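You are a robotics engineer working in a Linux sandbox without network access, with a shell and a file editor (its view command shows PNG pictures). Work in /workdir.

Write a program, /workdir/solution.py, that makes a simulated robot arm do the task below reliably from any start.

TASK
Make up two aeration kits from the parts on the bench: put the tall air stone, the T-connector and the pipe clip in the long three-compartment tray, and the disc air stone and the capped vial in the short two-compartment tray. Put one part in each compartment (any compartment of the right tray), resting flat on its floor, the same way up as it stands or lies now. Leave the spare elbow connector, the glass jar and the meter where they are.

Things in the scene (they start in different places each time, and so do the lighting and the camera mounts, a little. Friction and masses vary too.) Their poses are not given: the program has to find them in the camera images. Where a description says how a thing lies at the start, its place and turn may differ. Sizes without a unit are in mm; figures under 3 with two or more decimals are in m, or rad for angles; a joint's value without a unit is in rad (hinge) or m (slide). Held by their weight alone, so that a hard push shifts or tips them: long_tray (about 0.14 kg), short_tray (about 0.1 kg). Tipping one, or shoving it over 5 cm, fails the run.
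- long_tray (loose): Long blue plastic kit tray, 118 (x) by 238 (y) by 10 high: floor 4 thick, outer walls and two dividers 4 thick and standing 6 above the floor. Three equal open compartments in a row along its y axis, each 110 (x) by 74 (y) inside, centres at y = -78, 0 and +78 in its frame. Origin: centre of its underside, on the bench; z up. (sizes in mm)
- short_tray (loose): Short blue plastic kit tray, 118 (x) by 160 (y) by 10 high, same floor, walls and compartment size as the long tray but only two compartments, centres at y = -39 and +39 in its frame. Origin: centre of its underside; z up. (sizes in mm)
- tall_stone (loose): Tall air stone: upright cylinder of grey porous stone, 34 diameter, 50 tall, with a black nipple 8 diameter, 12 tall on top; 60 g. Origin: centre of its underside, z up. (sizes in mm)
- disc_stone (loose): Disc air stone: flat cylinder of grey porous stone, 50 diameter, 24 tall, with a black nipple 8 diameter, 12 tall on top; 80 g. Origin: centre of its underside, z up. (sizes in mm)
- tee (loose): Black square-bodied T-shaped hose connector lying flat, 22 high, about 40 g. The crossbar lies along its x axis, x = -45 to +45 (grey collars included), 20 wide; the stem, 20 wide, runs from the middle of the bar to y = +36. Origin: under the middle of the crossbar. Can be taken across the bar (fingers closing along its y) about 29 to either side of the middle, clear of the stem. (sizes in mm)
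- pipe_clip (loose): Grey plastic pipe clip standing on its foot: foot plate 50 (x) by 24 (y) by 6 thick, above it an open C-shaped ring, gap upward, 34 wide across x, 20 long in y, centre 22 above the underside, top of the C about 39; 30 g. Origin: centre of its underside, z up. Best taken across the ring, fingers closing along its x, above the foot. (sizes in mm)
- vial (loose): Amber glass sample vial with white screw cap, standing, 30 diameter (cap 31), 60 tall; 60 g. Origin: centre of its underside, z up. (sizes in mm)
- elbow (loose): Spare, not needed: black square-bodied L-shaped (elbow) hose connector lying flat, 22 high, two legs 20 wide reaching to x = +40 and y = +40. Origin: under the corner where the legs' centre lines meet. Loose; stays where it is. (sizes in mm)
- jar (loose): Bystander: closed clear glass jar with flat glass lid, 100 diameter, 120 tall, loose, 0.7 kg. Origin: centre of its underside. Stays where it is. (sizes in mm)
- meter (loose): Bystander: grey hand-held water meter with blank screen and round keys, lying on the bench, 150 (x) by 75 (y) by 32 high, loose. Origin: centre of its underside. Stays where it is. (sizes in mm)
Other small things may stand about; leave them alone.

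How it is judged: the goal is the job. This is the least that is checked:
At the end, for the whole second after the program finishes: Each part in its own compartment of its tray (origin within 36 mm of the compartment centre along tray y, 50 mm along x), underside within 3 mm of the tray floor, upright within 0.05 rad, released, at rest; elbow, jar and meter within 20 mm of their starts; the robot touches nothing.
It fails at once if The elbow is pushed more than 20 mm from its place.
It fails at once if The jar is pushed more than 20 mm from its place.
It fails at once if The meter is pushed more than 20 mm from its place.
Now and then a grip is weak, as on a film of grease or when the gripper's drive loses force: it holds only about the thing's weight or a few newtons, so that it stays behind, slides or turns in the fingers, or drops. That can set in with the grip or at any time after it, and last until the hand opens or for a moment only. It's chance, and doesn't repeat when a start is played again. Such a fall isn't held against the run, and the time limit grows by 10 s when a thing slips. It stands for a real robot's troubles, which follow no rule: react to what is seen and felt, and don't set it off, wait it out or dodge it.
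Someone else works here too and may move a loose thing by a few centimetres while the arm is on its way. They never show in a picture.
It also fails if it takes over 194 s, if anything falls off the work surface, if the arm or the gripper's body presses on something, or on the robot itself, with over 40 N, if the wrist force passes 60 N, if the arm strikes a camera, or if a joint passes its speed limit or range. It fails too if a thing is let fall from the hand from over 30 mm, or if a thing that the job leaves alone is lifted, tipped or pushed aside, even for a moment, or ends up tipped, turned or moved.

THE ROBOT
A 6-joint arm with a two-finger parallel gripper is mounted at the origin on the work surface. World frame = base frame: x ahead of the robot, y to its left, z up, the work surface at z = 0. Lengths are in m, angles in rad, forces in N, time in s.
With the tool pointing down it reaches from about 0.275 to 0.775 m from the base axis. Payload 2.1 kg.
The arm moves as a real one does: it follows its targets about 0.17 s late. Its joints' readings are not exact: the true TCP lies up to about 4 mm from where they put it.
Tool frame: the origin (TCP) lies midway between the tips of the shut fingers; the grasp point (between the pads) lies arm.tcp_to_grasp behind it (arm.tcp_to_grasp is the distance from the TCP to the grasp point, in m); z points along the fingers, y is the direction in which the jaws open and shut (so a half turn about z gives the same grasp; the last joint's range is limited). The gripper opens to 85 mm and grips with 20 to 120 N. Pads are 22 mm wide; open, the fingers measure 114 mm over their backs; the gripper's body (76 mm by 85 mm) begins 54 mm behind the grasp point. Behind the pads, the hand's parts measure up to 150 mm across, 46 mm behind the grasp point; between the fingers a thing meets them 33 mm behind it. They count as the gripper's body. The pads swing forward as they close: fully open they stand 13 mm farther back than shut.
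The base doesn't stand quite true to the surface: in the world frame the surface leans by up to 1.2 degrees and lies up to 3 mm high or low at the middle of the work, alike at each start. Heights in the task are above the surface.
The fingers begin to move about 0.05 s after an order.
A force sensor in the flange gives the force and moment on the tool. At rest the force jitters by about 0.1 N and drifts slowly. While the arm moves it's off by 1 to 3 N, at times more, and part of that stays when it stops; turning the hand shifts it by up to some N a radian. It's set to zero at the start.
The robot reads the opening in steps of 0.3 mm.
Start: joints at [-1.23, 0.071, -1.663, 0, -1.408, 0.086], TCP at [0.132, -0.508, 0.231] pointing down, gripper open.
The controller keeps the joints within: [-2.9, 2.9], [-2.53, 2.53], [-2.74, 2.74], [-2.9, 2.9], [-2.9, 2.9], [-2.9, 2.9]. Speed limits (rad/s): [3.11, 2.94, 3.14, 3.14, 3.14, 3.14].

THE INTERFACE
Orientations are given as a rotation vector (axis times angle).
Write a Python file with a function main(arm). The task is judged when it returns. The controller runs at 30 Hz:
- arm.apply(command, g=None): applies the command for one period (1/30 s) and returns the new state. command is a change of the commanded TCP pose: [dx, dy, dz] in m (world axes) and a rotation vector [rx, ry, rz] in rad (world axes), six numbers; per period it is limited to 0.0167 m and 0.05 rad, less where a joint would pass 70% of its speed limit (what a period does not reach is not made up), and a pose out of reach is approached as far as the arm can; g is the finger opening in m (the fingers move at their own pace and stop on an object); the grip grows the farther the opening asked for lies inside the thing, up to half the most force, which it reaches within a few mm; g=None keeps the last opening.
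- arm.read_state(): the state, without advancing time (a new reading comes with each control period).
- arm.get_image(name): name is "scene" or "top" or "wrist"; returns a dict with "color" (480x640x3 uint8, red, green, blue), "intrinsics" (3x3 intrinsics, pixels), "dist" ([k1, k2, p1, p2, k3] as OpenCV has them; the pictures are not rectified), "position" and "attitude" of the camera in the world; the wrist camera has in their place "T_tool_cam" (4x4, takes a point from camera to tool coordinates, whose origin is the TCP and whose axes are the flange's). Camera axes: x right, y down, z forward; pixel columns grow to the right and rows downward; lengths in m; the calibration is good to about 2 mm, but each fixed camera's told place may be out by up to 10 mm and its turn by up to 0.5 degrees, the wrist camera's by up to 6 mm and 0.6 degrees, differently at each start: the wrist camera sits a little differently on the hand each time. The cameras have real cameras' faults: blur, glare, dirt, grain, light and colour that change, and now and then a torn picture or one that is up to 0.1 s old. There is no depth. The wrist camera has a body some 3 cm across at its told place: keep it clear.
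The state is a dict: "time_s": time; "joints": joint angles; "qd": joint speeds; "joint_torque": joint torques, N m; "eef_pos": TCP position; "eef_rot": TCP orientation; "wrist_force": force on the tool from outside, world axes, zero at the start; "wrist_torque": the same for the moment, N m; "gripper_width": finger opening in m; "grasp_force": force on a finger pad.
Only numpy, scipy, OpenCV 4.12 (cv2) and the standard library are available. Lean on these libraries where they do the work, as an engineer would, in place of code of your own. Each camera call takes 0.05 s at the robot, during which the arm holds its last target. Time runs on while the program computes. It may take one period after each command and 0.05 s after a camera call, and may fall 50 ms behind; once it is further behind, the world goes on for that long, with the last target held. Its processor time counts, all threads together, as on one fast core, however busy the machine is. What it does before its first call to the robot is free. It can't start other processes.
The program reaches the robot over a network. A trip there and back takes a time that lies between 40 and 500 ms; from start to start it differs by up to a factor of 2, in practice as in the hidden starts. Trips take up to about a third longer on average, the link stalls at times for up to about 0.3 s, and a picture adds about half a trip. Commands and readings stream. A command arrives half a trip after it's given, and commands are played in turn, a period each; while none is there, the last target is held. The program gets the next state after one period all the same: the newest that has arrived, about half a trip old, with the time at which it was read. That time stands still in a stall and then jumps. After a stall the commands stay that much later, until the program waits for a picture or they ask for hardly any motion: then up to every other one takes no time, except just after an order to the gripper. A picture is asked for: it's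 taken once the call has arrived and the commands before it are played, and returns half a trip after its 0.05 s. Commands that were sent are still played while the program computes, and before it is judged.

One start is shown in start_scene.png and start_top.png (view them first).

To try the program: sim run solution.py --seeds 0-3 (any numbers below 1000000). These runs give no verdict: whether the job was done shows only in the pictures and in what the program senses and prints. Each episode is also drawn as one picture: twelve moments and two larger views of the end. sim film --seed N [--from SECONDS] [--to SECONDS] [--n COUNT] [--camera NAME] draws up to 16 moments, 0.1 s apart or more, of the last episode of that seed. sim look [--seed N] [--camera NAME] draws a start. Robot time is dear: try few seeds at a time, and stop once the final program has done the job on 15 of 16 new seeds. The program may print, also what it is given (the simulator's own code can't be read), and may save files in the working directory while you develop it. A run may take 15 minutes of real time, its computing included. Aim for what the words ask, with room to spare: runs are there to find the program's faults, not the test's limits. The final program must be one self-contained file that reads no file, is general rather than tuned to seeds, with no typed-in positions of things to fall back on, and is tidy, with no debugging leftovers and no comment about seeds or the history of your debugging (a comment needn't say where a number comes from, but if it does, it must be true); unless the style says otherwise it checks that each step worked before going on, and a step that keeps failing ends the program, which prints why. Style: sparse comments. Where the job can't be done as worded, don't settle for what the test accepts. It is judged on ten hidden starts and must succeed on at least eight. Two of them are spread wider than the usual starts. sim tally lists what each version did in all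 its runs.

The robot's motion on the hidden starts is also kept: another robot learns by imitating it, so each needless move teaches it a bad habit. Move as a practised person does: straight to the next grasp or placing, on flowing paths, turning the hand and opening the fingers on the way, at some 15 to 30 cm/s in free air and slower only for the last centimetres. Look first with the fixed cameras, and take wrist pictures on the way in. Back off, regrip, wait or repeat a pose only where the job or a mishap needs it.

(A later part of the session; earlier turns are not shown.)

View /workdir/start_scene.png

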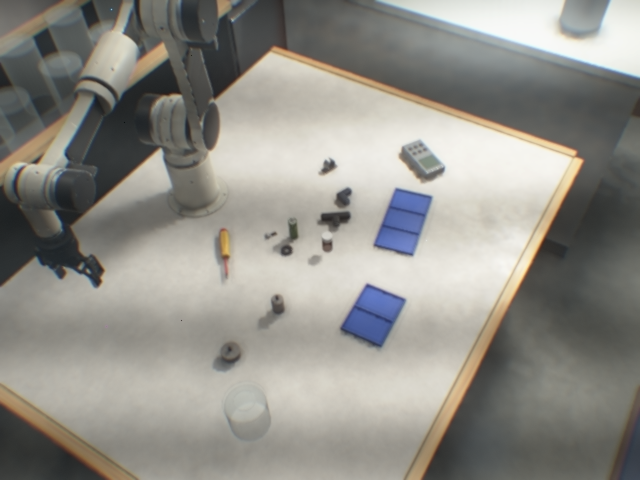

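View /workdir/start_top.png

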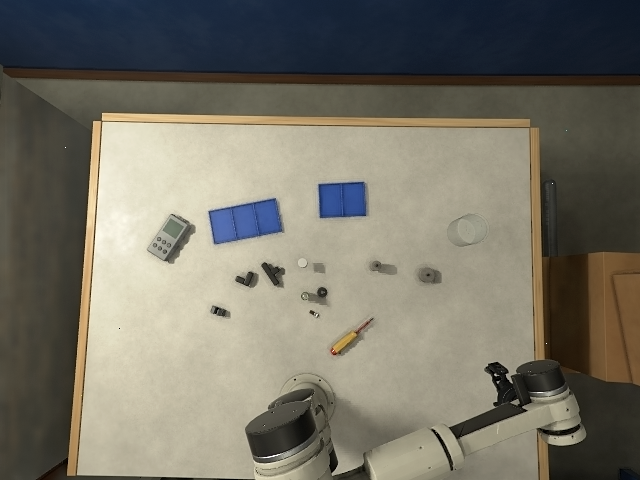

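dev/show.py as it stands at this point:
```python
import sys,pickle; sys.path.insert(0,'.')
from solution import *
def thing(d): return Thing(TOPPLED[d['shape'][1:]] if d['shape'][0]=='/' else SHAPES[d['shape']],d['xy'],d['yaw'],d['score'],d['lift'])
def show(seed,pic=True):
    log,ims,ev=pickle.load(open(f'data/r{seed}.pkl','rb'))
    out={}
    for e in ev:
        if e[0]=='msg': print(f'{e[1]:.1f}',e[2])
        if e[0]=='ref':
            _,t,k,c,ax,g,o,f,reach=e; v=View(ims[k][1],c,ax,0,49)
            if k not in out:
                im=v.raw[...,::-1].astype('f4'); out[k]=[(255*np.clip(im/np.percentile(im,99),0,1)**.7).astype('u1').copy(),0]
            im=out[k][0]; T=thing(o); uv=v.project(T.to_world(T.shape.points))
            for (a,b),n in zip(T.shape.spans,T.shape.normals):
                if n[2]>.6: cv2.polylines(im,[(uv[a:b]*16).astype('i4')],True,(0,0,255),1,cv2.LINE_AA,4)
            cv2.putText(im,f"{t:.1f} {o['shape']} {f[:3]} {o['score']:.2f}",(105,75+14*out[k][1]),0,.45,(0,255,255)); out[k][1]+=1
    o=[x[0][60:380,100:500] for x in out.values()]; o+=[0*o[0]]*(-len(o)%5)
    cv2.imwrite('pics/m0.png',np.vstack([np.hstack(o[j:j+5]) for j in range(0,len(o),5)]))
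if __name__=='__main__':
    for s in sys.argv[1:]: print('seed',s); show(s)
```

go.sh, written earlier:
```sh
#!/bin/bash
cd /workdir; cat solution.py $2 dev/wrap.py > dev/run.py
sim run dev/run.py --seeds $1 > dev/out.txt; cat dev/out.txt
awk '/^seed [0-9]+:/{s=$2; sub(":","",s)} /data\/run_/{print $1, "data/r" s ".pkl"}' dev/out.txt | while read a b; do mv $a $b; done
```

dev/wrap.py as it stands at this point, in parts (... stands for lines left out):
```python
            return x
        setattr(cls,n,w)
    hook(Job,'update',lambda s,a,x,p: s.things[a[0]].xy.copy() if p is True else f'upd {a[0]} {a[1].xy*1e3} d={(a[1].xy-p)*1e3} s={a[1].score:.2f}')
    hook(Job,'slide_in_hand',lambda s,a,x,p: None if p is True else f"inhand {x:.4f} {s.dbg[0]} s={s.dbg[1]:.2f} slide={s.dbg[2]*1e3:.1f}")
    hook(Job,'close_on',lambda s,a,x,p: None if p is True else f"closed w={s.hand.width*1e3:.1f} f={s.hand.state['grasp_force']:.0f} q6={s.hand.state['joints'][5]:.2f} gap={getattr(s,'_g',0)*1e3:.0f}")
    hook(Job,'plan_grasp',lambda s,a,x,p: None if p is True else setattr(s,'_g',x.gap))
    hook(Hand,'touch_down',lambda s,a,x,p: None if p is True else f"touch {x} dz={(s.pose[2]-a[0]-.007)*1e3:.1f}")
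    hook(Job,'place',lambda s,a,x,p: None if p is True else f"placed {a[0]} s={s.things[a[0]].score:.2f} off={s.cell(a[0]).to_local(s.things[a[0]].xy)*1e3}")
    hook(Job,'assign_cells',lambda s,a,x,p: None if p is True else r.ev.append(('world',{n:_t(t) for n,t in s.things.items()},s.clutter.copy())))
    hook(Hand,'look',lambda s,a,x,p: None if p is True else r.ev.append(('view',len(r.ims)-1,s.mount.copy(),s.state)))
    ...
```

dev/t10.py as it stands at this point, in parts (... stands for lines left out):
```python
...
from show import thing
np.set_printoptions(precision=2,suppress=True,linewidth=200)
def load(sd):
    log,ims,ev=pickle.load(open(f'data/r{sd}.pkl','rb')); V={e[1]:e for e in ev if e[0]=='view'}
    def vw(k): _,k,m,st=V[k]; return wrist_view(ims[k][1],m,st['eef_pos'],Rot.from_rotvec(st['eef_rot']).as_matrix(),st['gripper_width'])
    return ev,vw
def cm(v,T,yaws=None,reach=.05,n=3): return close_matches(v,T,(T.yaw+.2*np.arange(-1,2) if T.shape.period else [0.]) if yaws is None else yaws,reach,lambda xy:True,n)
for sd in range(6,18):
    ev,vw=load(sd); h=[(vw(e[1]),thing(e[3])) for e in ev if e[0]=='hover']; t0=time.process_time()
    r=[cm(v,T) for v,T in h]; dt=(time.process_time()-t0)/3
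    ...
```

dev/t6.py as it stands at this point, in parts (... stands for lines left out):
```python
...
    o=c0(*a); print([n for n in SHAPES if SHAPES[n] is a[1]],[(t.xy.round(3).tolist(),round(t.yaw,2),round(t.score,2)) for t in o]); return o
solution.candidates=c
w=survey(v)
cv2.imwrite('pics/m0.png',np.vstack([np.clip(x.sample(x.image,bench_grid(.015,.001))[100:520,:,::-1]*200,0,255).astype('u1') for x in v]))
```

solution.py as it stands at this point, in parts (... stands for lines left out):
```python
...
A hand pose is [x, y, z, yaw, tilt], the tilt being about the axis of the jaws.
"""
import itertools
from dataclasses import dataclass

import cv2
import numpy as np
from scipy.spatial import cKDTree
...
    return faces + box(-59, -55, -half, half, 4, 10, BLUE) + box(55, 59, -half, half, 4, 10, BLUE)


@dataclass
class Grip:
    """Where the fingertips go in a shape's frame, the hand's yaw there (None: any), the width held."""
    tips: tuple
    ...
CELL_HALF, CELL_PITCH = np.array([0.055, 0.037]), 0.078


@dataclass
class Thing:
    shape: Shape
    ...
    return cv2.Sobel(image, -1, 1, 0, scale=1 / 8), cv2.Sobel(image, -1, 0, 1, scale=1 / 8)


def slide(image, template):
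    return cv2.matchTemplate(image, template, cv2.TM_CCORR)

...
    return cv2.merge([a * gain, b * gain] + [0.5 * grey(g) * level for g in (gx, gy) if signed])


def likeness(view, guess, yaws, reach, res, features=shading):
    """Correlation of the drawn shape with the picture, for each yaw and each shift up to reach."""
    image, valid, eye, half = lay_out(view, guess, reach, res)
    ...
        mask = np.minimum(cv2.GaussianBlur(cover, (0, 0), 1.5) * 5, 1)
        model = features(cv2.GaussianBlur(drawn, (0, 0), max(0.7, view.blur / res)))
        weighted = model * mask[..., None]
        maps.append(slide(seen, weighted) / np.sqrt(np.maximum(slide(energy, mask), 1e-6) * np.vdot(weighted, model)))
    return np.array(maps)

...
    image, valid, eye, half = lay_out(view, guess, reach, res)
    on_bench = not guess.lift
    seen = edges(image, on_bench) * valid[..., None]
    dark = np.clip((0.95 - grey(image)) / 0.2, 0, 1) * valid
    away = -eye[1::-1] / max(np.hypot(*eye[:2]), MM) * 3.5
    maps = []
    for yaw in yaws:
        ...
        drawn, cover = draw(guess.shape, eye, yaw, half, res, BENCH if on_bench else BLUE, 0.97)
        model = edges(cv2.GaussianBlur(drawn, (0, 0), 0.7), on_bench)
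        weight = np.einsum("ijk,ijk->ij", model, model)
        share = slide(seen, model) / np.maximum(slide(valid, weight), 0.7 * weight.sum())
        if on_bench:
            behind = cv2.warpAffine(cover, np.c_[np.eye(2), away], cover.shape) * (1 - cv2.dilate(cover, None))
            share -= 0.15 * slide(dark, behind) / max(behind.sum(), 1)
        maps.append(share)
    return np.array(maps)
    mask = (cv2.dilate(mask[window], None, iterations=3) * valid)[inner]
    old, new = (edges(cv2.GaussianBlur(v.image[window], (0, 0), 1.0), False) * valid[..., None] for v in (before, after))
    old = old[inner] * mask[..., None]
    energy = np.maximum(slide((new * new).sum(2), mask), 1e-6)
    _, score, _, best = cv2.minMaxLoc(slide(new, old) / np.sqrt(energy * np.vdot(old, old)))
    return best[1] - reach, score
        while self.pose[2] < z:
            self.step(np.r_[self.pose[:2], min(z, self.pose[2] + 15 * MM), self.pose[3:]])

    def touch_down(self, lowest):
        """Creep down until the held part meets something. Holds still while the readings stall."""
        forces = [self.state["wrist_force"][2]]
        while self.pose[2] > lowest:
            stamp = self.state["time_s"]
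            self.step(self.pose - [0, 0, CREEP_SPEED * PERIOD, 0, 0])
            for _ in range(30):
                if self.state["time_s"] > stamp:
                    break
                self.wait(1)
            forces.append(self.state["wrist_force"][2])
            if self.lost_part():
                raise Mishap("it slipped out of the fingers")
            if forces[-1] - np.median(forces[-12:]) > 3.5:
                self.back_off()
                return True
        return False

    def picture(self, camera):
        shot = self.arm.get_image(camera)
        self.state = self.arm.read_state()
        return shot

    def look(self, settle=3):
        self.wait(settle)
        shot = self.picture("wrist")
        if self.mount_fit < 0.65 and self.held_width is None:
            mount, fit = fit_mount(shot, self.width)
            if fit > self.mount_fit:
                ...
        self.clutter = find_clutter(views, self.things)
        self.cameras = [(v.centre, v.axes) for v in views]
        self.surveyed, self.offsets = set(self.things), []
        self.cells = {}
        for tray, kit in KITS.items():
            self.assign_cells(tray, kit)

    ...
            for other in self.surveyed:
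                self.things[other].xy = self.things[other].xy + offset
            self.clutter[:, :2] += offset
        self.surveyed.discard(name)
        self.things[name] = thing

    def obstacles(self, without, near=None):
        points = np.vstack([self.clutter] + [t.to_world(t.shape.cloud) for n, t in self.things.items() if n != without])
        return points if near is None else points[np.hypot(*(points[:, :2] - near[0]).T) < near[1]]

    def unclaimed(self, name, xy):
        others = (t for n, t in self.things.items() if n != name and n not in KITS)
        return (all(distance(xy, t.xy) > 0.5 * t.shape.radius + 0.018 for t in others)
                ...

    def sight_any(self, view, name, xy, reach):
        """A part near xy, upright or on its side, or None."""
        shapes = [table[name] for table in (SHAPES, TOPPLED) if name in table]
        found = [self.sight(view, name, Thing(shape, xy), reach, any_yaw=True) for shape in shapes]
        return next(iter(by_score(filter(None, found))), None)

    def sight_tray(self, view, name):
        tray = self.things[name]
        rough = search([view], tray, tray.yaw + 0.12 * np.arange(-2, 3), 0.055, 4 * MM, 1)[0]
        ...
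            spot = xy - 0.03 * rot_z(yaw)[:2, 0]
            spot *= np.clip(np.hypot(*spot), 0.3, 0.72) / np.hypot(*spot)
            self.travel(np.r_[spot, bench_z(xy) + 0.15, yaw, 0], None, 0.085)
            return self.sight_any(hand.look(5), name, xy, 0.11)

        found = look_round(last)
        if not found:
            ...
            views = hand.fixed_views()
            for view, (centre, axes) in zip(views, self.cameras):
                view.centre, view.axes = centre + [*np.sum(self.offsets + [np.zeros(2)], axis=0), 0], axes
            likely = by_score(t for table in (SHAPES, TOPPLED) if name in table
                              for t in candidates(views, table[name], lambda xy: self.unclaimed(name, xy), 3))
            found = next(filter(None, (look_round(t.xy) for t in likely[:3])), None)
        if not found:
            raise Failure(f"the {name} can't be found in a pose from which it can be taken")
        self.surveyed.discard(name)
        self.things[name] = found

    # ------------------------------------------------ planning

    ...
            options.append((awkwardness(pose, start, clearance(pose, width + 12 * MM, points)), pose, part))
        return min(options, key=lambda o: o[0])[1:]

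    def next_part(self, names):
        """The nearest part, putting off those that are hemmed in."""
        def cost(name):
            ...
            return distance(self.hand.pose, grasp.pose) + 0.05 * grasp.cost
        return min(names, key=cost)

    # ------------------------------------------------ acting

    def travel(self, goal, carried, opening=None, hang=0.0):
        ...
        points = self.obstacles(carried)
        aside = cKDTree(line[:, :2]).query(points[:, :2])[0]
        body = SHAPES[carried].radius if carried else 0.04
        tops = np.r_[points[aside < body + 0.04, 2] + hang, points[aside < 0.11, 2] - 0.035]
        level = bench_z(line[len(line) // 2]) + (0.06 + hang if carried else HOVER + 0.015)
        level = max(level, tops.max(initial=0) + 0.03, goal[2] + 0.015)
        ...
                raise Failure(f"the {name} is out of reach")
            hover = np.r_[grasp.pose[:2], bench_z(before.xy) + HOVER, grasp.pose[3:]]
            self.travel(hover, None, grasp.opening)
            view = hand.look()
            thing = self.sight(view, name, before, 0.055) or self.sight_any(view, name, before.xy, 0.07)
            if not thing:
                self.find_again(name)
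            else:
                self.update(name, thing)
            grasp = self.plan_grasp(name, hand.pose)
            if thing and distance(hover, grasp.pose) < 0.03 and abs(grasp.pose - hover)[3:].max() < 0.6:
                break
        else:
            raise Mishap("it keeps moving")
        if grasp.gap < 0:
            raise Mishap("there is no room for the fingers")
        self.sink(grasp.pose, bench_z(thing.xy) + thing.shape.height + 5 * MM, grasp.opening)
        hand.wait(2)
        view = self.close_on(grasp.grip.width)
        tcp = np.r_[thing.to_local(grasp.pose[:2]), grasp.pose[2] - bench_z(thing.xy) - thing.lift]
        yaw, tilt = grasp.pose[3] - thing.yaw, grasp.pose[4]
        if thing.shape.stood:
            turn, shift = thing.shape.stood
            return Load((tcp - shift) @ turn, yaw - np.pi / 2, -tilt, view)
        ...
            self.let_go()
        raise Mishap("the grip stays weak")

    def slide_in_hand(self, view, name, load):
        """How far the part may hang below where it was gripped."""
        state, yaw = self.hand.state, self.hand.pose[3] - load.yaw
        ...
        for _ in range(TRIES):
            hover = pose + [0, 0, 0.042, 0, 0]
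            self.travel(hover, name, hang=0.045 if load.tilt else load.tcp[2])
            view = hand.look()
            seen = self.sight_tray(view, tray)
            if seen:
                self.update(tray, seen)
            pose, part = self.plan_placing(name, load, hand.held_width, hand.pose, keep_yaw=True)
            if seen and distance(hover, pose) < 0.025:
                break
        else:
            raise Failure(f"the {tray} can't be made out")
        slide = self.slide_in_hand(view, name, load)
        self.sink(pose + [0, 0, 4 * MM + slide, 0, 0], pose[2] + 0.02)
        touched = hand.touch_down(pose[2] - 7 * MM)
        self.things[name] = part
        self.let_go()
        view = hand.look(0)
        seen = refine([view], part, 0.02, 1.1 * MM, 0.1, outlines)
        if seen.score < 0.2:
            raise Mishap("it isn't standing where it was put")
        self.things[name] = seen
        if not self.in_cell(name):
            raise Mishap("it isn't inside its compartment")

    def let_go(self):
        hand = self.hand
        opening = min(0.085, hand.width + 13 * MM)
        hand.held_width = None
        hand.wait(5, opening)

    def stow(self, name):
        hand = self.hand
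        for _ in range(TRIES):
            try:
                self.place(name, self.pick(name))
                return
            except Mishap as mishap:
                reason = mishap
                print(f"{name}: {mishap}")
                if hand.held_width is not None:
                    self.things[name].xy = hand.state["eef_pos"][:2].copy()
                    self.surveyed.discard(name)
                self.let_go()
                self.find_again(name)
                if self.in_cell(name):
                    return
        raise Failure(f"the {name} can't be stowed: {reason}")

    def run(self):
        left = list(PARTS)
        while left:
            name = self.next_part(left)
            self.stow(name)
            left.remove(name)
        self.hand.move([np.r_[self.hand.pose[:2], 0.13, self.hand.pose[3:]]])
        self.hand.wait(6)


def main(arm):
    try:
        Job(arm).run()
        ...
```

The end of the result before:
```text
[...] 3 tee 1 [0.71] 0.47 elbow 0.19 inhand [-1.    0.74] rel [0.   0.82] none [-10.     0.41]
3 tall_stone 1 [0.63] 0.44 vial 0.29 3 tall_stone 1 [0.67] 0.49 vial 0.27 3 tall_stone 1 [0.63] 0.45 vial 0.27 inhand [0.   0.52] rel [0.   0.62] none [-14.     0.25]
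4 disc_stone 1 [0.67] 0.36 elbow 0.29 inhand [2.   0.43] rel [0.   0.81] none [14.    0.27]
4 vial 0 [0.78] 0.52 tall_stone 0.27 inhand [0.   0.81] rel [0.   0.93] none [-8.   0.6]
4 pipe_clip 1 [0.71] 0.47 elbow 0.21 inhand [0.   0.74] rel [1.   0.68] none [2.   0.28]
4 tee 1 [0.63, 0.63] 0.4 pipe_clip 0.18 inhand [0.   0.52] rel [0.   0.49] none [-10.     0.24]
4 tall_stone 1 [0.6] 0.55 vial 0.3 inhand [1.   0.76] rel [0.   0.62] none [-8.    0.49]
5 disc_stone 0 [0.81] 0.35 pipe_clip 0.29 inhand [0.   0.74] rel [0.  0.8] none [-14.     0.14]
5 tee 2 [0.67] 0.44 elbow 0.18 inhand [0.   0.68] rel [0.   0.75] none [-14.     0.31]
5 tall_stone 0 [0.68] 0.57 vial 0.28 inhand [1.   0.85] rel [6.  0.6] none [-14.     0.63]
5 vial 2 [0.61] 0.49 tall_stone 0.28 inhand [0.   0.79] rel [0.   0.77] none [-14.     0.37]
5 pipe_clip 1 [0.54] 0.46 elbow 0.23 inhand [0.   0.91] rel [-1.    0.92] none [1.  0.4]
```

```bash
cd /workdir; cat > dev/ed.py <<'E'
s=open('/workdir/solution.py').read()
def cut(a,b,new):
    global s
    i=s.index(a); j=s.index(b,i); s=s[:i]+new+s[j:]
def rep(a,b):
    global s
    assert a in s,a
    s=s.replace(a,b)
def save(): open('/workdir/solution.py','w').write(s)
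E
python - <<'E'
import sys; sys.path.insert(0,'dev')
from ed import *
rep('''    dark = np.clip((0.95 - grey(image)) / 0.2, 0, 1) * valid
''','''    light = grey(image)
    dark = np.clip((0.88 - light / cv2.dilate(light, np.ones((int(0.024 / res),) * 2, "u1"))) / 0.15, 0, 1) * valid
''')
rep("share -= 0.15 *","share -= 0.18 *")
rep("def slide(image","def correlate(image"); 
for a in ("slide(seen","slide(energy","slide(valid","slide(dark","slide((new","slide(new"): rep(a,a.replace("slide","correlate"))
cut("    def unclaimed(","    def sight_tray",'''    def unclaimed(self, name, shape, xy):
        """Whether a part could be at xy. Lying clutter can look like a toppled part."""
        others = (t for n, t in self.things.items() if n != name and n not in KITS)
        return (all(distance(xy, t.xy) > 0.5 * t.shape.radius + 0.018 for t in others)
                and not (shape.stood and (np.hypot(*(self.clutter[:, :2] - xy).T) < 12 * MM).sum() > 10))

    def sight(self, view, name, guess, reach, any_yaw=False):
        """A part's pose in a wrist view, on the bench or in a tray, or None."""
        shape, margin = guess.shape, guess.shape.radius / 2
        yaws = shape.yaws(0.3) if any_yaw or not shape.period else guess.yaw + 0.2 * np.arange(-1, 2)
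        found = close_matches(view, Thing(shape, guess.xy), yaws, reach,
                              lambda xy: self.unclaimed(name, shape, xy) and not self.on_tray(xy, -margin), 3)
        if self.on_tray(guess.xy, reach if any_yaw else margin):
            found += close_matches(view, Thing(shape, guess.xy, lift=TRAY_FLOOR), yaws, reach,
                                   lambda xy: self.unclaimed(name, shape, xy) and self.on_tray(xy, margin), 3)
        found = by_score(t for t in found if t.score > (0.45 if shape.stood else 0.38))
        if found and self.offsets and not any_yaw:
            found = [t for t in found if t.score > 0.88 * found[0].score and distance(t.xy, guess.xy) < 7 * MM] + found
        return found[0] if found else None

    def sight_any(self, view, name, xy, reach):
        """A part near xy, upright or on its side, or None."""
        shapes = [table[name] for table in (SHAPES, TOPPLED) if name in table]
        found = [self.sight(view, name, Thing(shape, xy), reach, any_yaw=True) for shape in shapes]
        return next(iter(by_score(filter(None, found))), None)

    def mistaken(self, view, name, thing):
        """Whether a doubtful sighting is rather of another thing. If so, the two trade places."""
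        if thing.score > 0.56 or thing.lift:
            return False
        for other in [n for n in self.left + ["elbow"] if n != name]:
            shape = SHAPES[other]
            rival = close_matches(view, Thing(shape, thing.xy), shape.yaws(0.4), 0.024, lambda xy: True, 1)[0]
            if rival.score > thing.score + 0.05:
                self.things[name] = Thing(SHAPES[name], self.things[other].xy)
                self.things[other] = rival
                self.surveyed -= {name, other}
                return True
        return False

    def check_neighbours(self, view, name):
        """Note if a part next to the one to be taken has been moved."""
        for other in self.left:
            before = self.things[other]
            if other != name and distance(before.xy, self.things[name].xy) < 0.125:
                seen = self.sight(view, other, before, 0.04)
                if seen and seen.score > 0.5:
                    self.things[other] = seen
                    self.surveyed.discard(other)

''')
rep('''            return self.sight_any(hand.look(5), name, xy, 0.11)
''','''            view = hand.look(5)
            thing = self.sight_any(view, name, xy, 0.035)
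            if not thing or thing.score < 0.56:
                thing = self.sight_any(view, name, xy, 0.12)
            return None if not thing or self.mistaken(view, name, thing) else thing
''')
rep('''            likely = by_score(t for table in (SHAPES, TOPPLED) if name in table
                              for t in candidates(views, table[name], lambda xy: self.unclaimed(name, xy), 3))
''','''            likely = by_score(t for shape in postures(name)
                              for t in candidates(views, shape, partial(self.unclaimed, name, shape), 4))
''')
rep('''        shapes = [table[name] for table in (SHAPES, TOPPLED) if name in table]
        found = [self.sight(view, name, Thing(shape, xy), reach, any_yaw=True) for shape in shapes]''','''        found = [self.sight(view, name, Thing(shape, xy), reach, any_yaw=True) for shape in postures(name)]''')
rep('''@dataclass
class Thing:''','''def postures(name):
    return [table[name] for table in (SHAPES, TOPPLED) if name in table]


@dataclass
class Thing:''')
rep("from dataclasses import dataclass\n","from dataclasses import dataclass\nfrom functools import partial\n")
rep('''        self.surveyed.discard(name)
        self.things[name] = found
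''','''        self.surveyed.discard(name)
        self.things[name] = found
        self.clutter = self.clutter[np.hypot(*(self.clutter[:, :2] - found.xy).T) > found.shape.radius + 0.01]
''')
rep("        self.cells = {}\n","        self.left, self.cells = list(PARTS), {}\n")
cut("    def next_part","    # ------------------------------------------------ acting",'''    def next_part(self):
        """The nearest part, putting off those hemmed in, and the tee until a wrist view has trued the survey."""
        def cost(name):
            grasp = self.plan_grasp(name, self.hand.pose)
            return distance(self.hand.pose, grasp.pose) + 0.05 * grasp.cost + 0.3 * (name == "tee" and not self.offsets)
        return min(self.left, key=cost)

''')
rep("aside < body + 0.04","aside < body + 0.055")
cut("            view = hand.look()\n            thing = self.sight(","        self.sink(grasp.pose",'''            view = hand.look()
            thing = self.sight(view, name, before, 0.05)
            if not thing or thing.score < 0.45:
                view = hand.look(0)
                thing = self.sight_any(view, name, before.xy, 0.07)
            if not thing or self.mistaken(view, name, thing):
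                thing = None
                self.find_again(name)
            else:
                self.update(name, thing)
                self.check_neighbours(view, name)
            grasp = self.plan_grasp(name, hand.pose)
            if thing and distance(hover, grasp.pose) < 0.04 and abs(grasp.pose - hover)[3:].max() < 0.6:
                break
        else:
            raise Mishap("it can't be made out for sure")
        if grasp.gap < 0:
            raise Mishap("there is no room for the fingers")
''')
cut("    def slide_in_hand","    def let_go",'''    def shift_in_hand(self, before, after, name, load):
        """How far the part has slid down in the hand between two views, or None if it looks quite different."""
        points = (SHAPES[name].points - load.tcp) @ rot_z(self.hand.pose[3] - load.yaw).T + self.hand.state["eef_pos"]
        corners = after.project(points)
        shift, score = shift_between(before, after, SHAPES[name], corners)
        self.dbg = (shift, score)
        return shift * MM / (after.project(points - [0, 0, MM]) - corners)[:, 1].mean() if score > 0.4 else None

    def place(self, name, load):
        """Stand the part in its compartment. Returns whether that went as expected."""
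        hand, tray = self.hand, self.cells[name][0]
        pose, part = self.plan_placing(name, load, hand.held_width, hand.pose)
        for _ in range(TRIES):
            hover = pose + [0, 0, 0.042, 0, 0]
            self.travel(hover, name, hang=0.045 if load.tilt else load.tcp[2])
            view = hand.look()
            seen = self.sight_tray(view, tray)
            if seen:
                self.update(tray, seen)
            pose, part = self.plan_placing(name, load, hand.held_width, hand.pose, keep_yaw=True)
            if seen and distance(hover, pose) < 0.025:
                break
        else:
            raise Failure(f"the {tray} can't be made out")
        slid = self.shift_in_hand(load.view, view, name, load)
        steady = slid is not None and abs(slid) < 6 * MM
        early = 1.3 * max(slid, 0) if steady else 0.028
        self.sink(pose + [0, 0, 4.5 * MM + early, 0, 0], pose[2] + 0.02)
        touch = hand.touch_down(pose[2] - 5.5 * MM)
        self.things[name] = part
        self.let_go()
        settled = self.shift_in_hand(view, hand.look(0), name, load)
        on_floor = touch is not None and touch - pose[2] < 4.5 * MM + early
        return steady and on_floor and settled is not None and abs(settled) < 0.011 and not load.tilt

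''')
cut("    def stow(","def main",'''    def stow(self, name):
        hand, trouble = self.hand, "it doesn't stay in its compartment"
        for _ in range(TRIES):
            try:
                if self.place(name, self.pick(name)):
                    return
            except Mishap as mishap:
                trouble = mishap
                print(f"{name}: {mishap}")
                if hand.held_width is not None:
                    self.things[name].xy = hand.state["eef_pos"][:2].copy()
                    self.surveyed.discard(name)
                self.let_go()
            self.find_again(name)
            if self.in_cell(name):
                return
        raise Failure(f"the {name} can't be stowed: {trouble}")

    def run(self):
        while self.left:
            name = self.next_part()
            self.stow(name)
            self.left.remove(name)
        self.hand.move([np.r_[self.hand.pose[:2], 0.14, self.hand.pose[3:]]])
        self.hand.look(5)
        self.hand.fixed_views()


''')
cut("    def touch_down","    def picture",'''    def touch_down(self, lowest):
        """Creep down until the held part meets something, and return the height there, or None.

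        Holds still while the readings stall. A weak grip passes on little force.
        """
        forces = [self.state["wrist_force"][2]]
        for _ in range(int((self.pose[2] - lowest) / (CREEP_SPEED * PERIOD))):
            stamp = self.state["time_s"]
            self.step(self.pose - [0, 0, CREEP_SPEED * PERIOD, 0, 0])
            for _ in range(30):
                if self.state["time_s"] > stamp:
                    break
                self.wait(1)
            forces.append(self.state["wrist_force"][2])
            if self.lost_part():
                raise Mishap("it slipped out of the fingers")
            if self.state["grasp_force"] < FIRM:
                met = len(forces) > 14 and np.mean(forces[-3:]) - np.median(forces[-16:-5]) > 1.3
            else:
                met = forces[-1] - np.median(forces[-12:]) > 3.5
            if met:
                height = self.state["eef_pos"][2]
                self.back_off()
                return height
        return None

''')
save()
s=open('dev/wrap.py').read()
s=s.replace("features=shading","features=likeness")
a=s.index("    hook(Job,'slide_in");b=s.index("    hook(Job,'close_on'")
s=s[:a]+'''    _sb=G['shift_between']
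    def sb(*a):
        o=_sb(*a); r.ev.append(('msg',r.t,f"sh {o[0]}/{o[1]:.2f}")); return o
    G['shift_between']=sb\n'''+s[b:]
s=s.replace('''f"touch {x} dz={(s.pose[2]-a[0]-.007)*1e3:.1f}"''','''f"touch {x and round((x-a[0]-.0055)*1e3,1)} f={s.state['grasp_force']:.0f}"''')
s=s.replace('''f"placed {a[0]} s={s.things[a[0]].score:.2f} off={s.cell(a[0]).to_local(s.things[a[0]].xy)*1e3}")''','''(r.ev.append(('placed',a[0],_t(s.things[a[0]]),s.cameras,np.sum(s.offsets,0))) or f"ok={x}"))
    hook(Job,'find_again',lambda s,a,x,p: None if p is True else f"** found {a[0]} {_t(s.things[a[0]])} in_cell={s.in_cell(a[0])}")''')
open('dev/wrap.py','w').write(s)
E
sed -i '/self.dbg/d' solution.py
cat > dev/sum.sh <<'E'
cd /workdir; python dev/show.py $@ | awk '/upd [a-z]*_tray/{printf " | tray %s",substr($0,index($0,"d="));next} /upd|seed|\*\*/{printf "\n%s",$0;next}{$1="";printf " |%s",$0}'; echo
E
OMP_NUM_THREADS=1 python dev/t10.py | cut -c1-75 | grep -vE "disc|vial \S+ \["; dev/go.sh 18-21 | grep -v data/run; bash dev/sum.sh 18 19 20 21
```

```text
0.049 [-0.64  1.24] [[0.64], [0.5], [0.61]] 0.35
0.063 [-2.72 -0.91] [[0.73, 0.61], [0.63], [0.62]] 0.3
0.081 [-4.27 -4.22] [[0.67], [0.57, 0.51], [0.62, 0.54]] 0.24
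0.056 [1.68 1.3 ] [[0.57], [0.53], [0.67]] 0.44
0.052 [1.89 0.03] [[0.68], [0.54], [0.57]] 0.41
0.053 [-1.1 -0.3] [[0.73], [0.65], [0.67]] 0.39
0.067 [-1.16 -2.59] [[0.56, 0.5], [0.6], [0.56]] 0.28
0.056 [ 1.55 -1.01] [[0.71], [0.61], [0.69]] 0.31
0.068 [-3.32 -1.52] [[0.68], [0.66, 0.56], [0.71]] 0.4
0.063 [-2.95  0.22] [[0.63], [0.41, 0.31], [0.6]] 0.25
0.053 [ 0.89 -0.48] [[0.75], [0.63], [0.69]] 0.46
0.054 [-2.89 -0.5 ] [[0.79], [0.74], [0.78]] 0.37
2 pipe_clip 1 [0.45] 0.4 elbow 0.24 inhand [0.   0.79] rel [0.   0.76] none
2 tee 14 [0.69] 0.43 elbow 0.19 inhand [0.   0.36] rel [-4.    0.45] none [
2 tall_stone 1 [0.48, 0.36] 0.39 pipe_clip 0.26 inhand [0.   0.82] rel [0. 
3 pipe_clip 2 [0.63] 0.38 elbow 0.24 inhand [1.   0.53] rel [6.   0.65] non
3 tee 1 [0.71] 0.47 elbow 0.19 inhand [-1.    0.74] rel [0.   0.82] none [-
3 tall_stone 1 [0.63] 0.44 vial 0.28 3 tall_stone 1 [0.69] 0.52 vial 0.26 3
4 pipe_clip 1 [0.72] 0.46 elbow 0.21 inhand [0.   0.74] rel [1.   0.68] non
4 tee 17 [0.64, 0.64] 0.4 pipe_clip 0.2 inhand [0.   0.52] rel [0.   0.49] 
4 tall_stone 1 [0.6] 0.55 vial 0.28 inhand [1.   0.76] rel [0.   0.62] none
5 tee 2 [0.67] 0.43 elbow 0.17 inhand [0.   0.68] rel [0.   0.75] none [-14
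5 tall_stone 0 [0.68] 0.57 vial 0.25 inhand [1.   0.85] rel [6.  0.6] none 
5 pipe_clip 1 [0.55] 0.45 elbow 0.2 inhand [0.   0.91] rel [-1.    0.92] no
seed 18: ran (47.19 s, 1.61 s of it while the program computed)
  peaks (forces smoothed over 0.04 s; joint_speed as a share of its limit): {'wrist_N': 17.73, 'joint_speed': 0.36}; upsets: ['tall_stone was moved 35 mm at 6.8 s']
  printed:
    26.2 tee: it slipped out of the fingers
    45.8 Both kits are made up.
seed 19: ran (41.12 s, 2.09 s of it while the program computed)
  peaks (forces smoothed over 0.04 s; joint_speed as a share of its limit): {'wrist_N': 22.98, 'joint_speed': 0.36}
  printed:
    39.8 Both kits are made up.
seed 20: ran (44.7 s, 1.53 s of it while the program computed)
  peaks (forces smoothed over 0.04 s; joint_speed as a share of its limit): {'wrist_N': 23.52, 'joint_speed': 0.34}; upsets: ['tall_stone was moved 26 mm at 28.5 s']
  printed:
    13.1 disc_stone: it slipped out of the fingers
    43.3 Both kits are made up.
seed 21: ran (40.71 s, 1.37 s of it while the program computed)
  peaks (forces smoothed over 0.04 s; joint_speed as a share of its limit): {'wrist_N': 19.75, 'joint_speed': 0.45}
  printed:
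    39.3 Both kits are made up.
seed 18 drawn, picture: /workdir/pics/film_88_18.png
seed 19 drawn, picture: /workdir/pics/film_88_19.png
seed 20 drawn, picture: /workdir/pics/film_88_20.png
seed 21 drawn, picture: /workdir/pics/film_88_21.png
4 run

seed 18
4.4 upd pipe_clip [ 435.5 -115.6] d=[-4.4 -6.8] s=0.63 | closed w=32.6 f=59 q6=-0.40 gap=25 | tray d=[ 1.3 -2.6] s=0.58 | sh 0/0.57 | touch 1.1 f=61 | sh 0/0.62 | ok=True
11.2 upd tall_stone [581.2 184.2] d=[24.7 16.5] s=0.85 | closed w=32.2 f=59 q6=0.56 gap=23 | tray d=[-1.1 -1.4] s=0.66 | sh 0/0.74 | touch 1.3 f=61 | sh 0/0.67 | ok=True
17.1 upd vial [487.8 -16.7] d=[-1.4 -2.2] s=0.63 | closed w=29.3 f=58 q6=0.16 gap=75 | tray d=[ 3.1 -1.3] s=0.64 | sh 0/0.81 | touch 1.1 f=60 | sh 0/0.97 | ok=True
24.2 upd tee [386.2 222.6] d=[-8.   2.8] s=0.70 | closed w=42.4 f=60 q6=0.70 gap=45
26.2 ** tee: it slipped out of the fingers
27.6 ** found tee {'shape': 'tee', 'xy': array([0.4, 0.2]), 'yaw': -0.06858458928763866, 'score': 0.6549256443977356, 'lift': 0.0} in_cell=False
28.7 upd tee [385.4 220.7] d=[2.2 0.1] s=0.71 | closed w=42.4 f=59 q6=0.71 gap=47 | tray d=[1.7 5.1] s=0.63 | sh 0/0.66 | touch 1.3 f=62 | sh 1/0.85 | ok=True
35.5 upd disc_stone [434.4 349.6] d=[ 0.2 -1. ] s=0.77 | closed w=47.7 f=60 q6=0.94 gap=1000 | tray d=[-2.6  2.3] s=0.62 | sh -14/0.52 | touch 2.6 f=63 | sh 0/0.67 | ok=False
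44.9 ** found disc_stone {'shape': 'disc_stone', 'xy': array([ 0.7, -0.1]), 'yaw': 0.0, 'score': 0.9322994351387024, 'lift': 0.004} in_cell=True
45.8 ** Both kits are made up.
seed 19
4.2 upd vial [ 494.7 -284.6] d=[ -1.  -11.4] s=0.67 | closed w=29.6 f=58 q6=0.87 gap=95 | tray d=[ 1.2 -1.5] s=0.52 | sh 0/0.90 | touch 0.1 f=14 | sh 1/0.94 | ok=True
10.4 upd pipe_clip [511.7 -99. ] d=[-2.4  0.8] s=0.56 | closed w=32.6 f=60 q6=0.83 gap=43 | tray d=[4.2 3.3] s=0.59 | sh 0/0.77 | touch None f=4 | sh 4/0.76 | ok=False
17.3 ** found pipe_clip {'shape': 'pipe_clip', 'xy': array([0.7, 0.2]), 'yaw': 2.967433388230814, 'score': 0.6450337171554565, 'lift': 0.004} in_cell=True
19.2 upd disc_stone [497.1   9.8] d=[-2.8 -7.3] s=0.53 | closed w=47.7 f=60 q6=1.61 gap=23 | tray d=[1.  1.4] s=0.63 | sh 0/0.77 | touch 1.5 f=63 | sh 1/0.85 | ok=True
26.1 upd tall_stone [422.3  63.9] d=[-0.8  3.4] s=0.81 | closed w=32.2 f=58 q6=1.73 gap=21 | tray d=[ 1.5 -5.2] s=0.46 | sh 0/0.76 | touch 1.2 f=61 | sh 0/0.85 | ok=True
33.0 upd tee [433.1 314.3] d=[4.9 0.4] s=0.74 | closed w=42.4 f=61 q6=1.54 gap=45 | tray d=[2.6 5.3] s=0.56 | sh 0/0.77 | touch 1.8 f=62 | sh 0/0.82 | ok=True
39.8 ** Both kits are made up.
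seed 20
4.2 upd vial [417.1 -93.6] d=[-1.6  6.1] s=0.70 | closed w=29.6 f=58 q6=1.20 gap=30 | tray d=[-0.  -0.6] s=0.51 | sh 0/0.77 | touch 1.1 f=60 | sh 0/0.88 | ok=True
11.1 upd disc_stone [546.  -14.1] d=[-4.2 -1.6] s=0.64 | closed w=47.7 f=60 q6=1.41 gap=38
13.1 ** disc_stone: it slipped out of the fingers
14.5 ** found disc_stone {'shape': 'disc_stone', 'xy': array([ 0.5, -0. ]), 'yaw': 0.0, 'score': 0.6148831844329834, 'lift': 0.0} in_cell=False
15.3 upd disc_stone [543.7 -16.8] d=[-0.2 -2.2] s=0.63 | closed w=47.7 f=60 q6=1.42 gap=41 | tray d=[0.5 2.2] s=0.60 | sh 0/0.72 | touch 1.5 f=63 | sh 1/0.81 | ok=True
22.1 upd tee [ 419.3 -319.1] d=[-0.7  2.8] s=0.69 | closed w=42.4 f=60 q6=0.97 gap=91 | tray d=[ 7.3 -5. ] s=0.56 | sh 0/0.71 | touch 2.1 f=62 | sh 0/0.78 | ok=True
29.6 upd tall_stone [292.1 323.3] d=[-23.3  19.9] s=0.50 | closed w=32.2 f=58 q6=0.91 gap=52 | tray d=[3.9 6. ] s=0.57 | sh -1/0.62 | touch 1.6 f=61 | sh 1/0.71 | ok=True
36.9 upd pipe_clip [368.9 252.5] d=[-0.6 -2.1] s=0.72 | closed w=32.6 f=59 q6=-0.63 gap=1000 | tray d=[-2.4 -2.1] s=0.53 | sh 0/0.70 | touch 1.5 f=62 | sh 0/0.76 | ok=True
43.3 ** Both kits are made up.
seed 21
3.7 upd pipe_clip [ 450.5 -401.4] d=[-3.1 -9.1] s=0.52 | closed w=32.6 f=61 q6=-0.80 gap=25 | tray d=[-3.8 -1.9] s=0.55 | sh 0/0.70 | touch 1.5 f=62 | sh 0/0.67 | ok=True
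10.1 upd tall_stone [ 476.2 -153.1] d=[1.4 1.3] s=0.65 | closed w=32.2 f=58 q6=-0.04 gap=49 | tray d=[-0.3 -2.9] s=0.60 | sh 0/0.67 | touch 1.1 f=61 | sh 0/0.70 | ok=True
17.3 upd vial [403.8 157.8] d=[ 2.1 -3.2] s=0.69 | closed w=29.3 f=58 q6=0.57 gap=96 | tray d=[-1.8 -3.5] s=0.65 | sh 0/0.95 | touch 1.0 f=60 | sh 0/0.98 | ok=True
23.8 upd tee [530.9 259.6] d=[1.2 2. ] s=0.66 | closed w=42.4 f=60 q6=-0.82 gap=60 | tray d=[3.2 5.8] s=0.54 | sh -1/0.65 | touch 2.2 f=62 | sh 0/0.77 | ok=True
32.5 upd disc_stone [318.  384.2] d=[4. 0.] s=0.61 | closed w=47.7 f=60 q6=1.15 gap=1000 | tray d=[0.7 3.1] s=0.46 | sh 0/0.76 | touch 2.2 f=63 | sh 1/0.85 | ok=True
39.3 ** Both kits are made up.
```

View /workdir/pics/film_88_18.png

```bash
cd /workdir; python - <<'E'
import sys; sys.path.insert(0,'dev'); sys.path.insert(0,'.')
src=open('dev/t10.py').read(); exec(src[:src.index('for sd in range(6')])
ev,vw=load(4); e=[e for e in ev if e[0]=='ref' and e[6]['shape']=='tee'][0]; v=vw(e[2]); T=thing(e[6])
im,valid,eye,half=lay_out(v,T,.02,1.1*MM); light=grey(im); print(eye)
dark=np.clip((0.88 - light / cv2.dilate(light, np.ones((21,21), "u1"))) / 0.15, 0, 1) * valid
ev,vw=load(18); k=[e[2] for e in ev if e[0]=='ref' and e[6]['shape']=='short_tray'][-1]
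a=[cv2.resize(x,(500,500)) for x in (np.clip(im*200,0,255).astype('u1')[...,::-1].copy(),cv2.cvtColor((dark*255).astype('u1'),8))]
b=[cv2.resize(np.clip(vw(j).image[200:400,190:390,::-1]*230,0,255).astype('u1'),(500,500)) for j in (k-1,k)]
cv2.imwrite('pics/m0.png',np.hstack(a+b))
for sd in (18,19,20,21):
    log,ims,ev=pickle.load(open(f'data/r{sd}.pkl','rb')); _,vw=load(sd); P={e[1]:e for e in ev if e[0]=='placed'}; last=list(P.values())[-1]
    views=[vw(len(ims)-3),fixed_view(ims[-2][1],1.4*MM),fixed_view(ims[-1][1],3.2*MM)]
    for v,(c,ax) in zip(views[1:],last[3]): v.centre,v.axes=c+[*last[4],0],ax
    for n,e in P.items():
        T=thing(e[2]); o=[]
        for v,res in zip(views,(1.5,2.5,2.5)):
            r=refine([v],T,.015,res*MM,0,edge_share); 
            E=Thing(T.shape,T.xy+rot_z(T.yaw)[:2,:2]@[0,0],T.yaw,lift=T.lift)
            o.append((round(r.score,2),round(distance(r.xy,T.xy)*1e3)))
        v0=fixed_view(ims[1][1],1.4*MM); v0.centre,v0.axes=views[1].centre,views[1].axes
        v1=fixed_view(ims[2][1],1.4*MM); v1.centre,v1.axes=views[2].centre,views[2].axes
        print(sd,n,o,'empty',[round(refine([x],T,.015,2.5*MM,0,edge_share).score,2) for x in (v0,v1)])
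E
```

View /workdir/pics/m0.png

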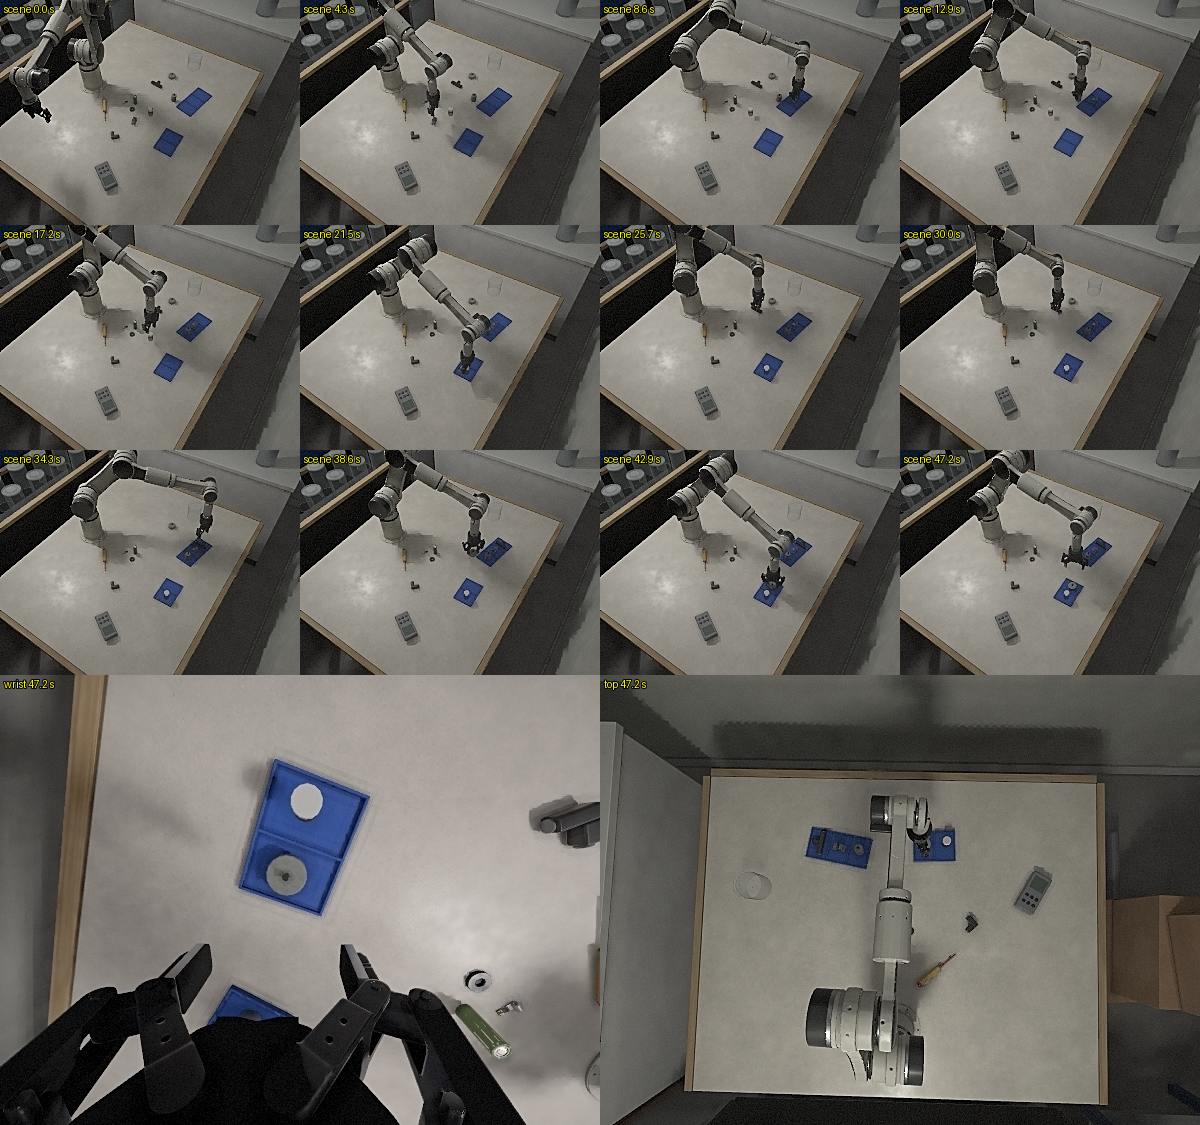

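```text
[ 0.06 -0.03  0.24]
18 pipe_clip [(0.0, 21), (0.63, 5), (0.54, 6)] empty [0.07, 0.13]
18 tall_stone [(0.0, 21), (0.77, 1), (0.53, 2)] empty [0.11, 0.13]
18 vial [(0.97, 2), (0.91, 2), (0.93, 3)] empty [0.15, 0.1]
18 tee [(0.0, 21), (0.65, 3), (0.68, 4)] empty [0.17, 0.27]
18 disc_stone [(0.94, 0), (0.25, 12), (0.78, 2)] empty [0.15, 0.14]
19 vial [(0.11, 1), (0.9, 5), (0.81, 5)] empty [0.05, 0.12]
19 pipe_clip [(0.57, 1), (0.45, 3), (0.55, 1)] empty [0.15, 0.06]
19 disc_stone [(0.78, 3), (0.89, 5), (0.72, 5)] empty [0.13, 0.11]
19 tall_stone [(0.75, 2), (0.81, 3), (0.76, 3)] empty [0.06, 0.1]
19 tee [(0.62, 1), (0.5, 4), (0.72, 2)] empty [0.18, 0.17]
20 vial [(0.0, 21), (0.89, 7), (0.89, 3)] empty [0.07, 0.12]
20 disc_stone [(0.0, 21), (0.91, 6), (0.72, 5)] empty [0.17, 0.18]
20 tee [(0.1, 18), (0.59, 5), (0.72, 4)] empty [0.21, 0.22]
20 tall_stone [(0.9, 2), (0.57, 3), (0.53, 3)] empty [0.08, -0.04]
20 pipe_clip [(0.56, 2), (0.35, 7), (0.49, 5)] empty [0.21, 0.09]
21 pipe_clip [(0.0, 21), (0.37, 17), (0.35, 8)] empty [0.08, 0.09]
21 tall_stone [(0.0, 21), (0.81, 11), (0.61, 8)] empty [0.09, 0.11]
21 vial [(0.04, 16), (0.86, 8), (0.69, 4)] empty [0.11, 0.06]
21 tee [(0.0, 21), (0.49, 9), (0.31, 5)] empty [0.16, 0.19]
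21 disc_stone [(0.94, 2), (0.79, 8), (0.62, 5)] empty [0.13, 0.09]
```

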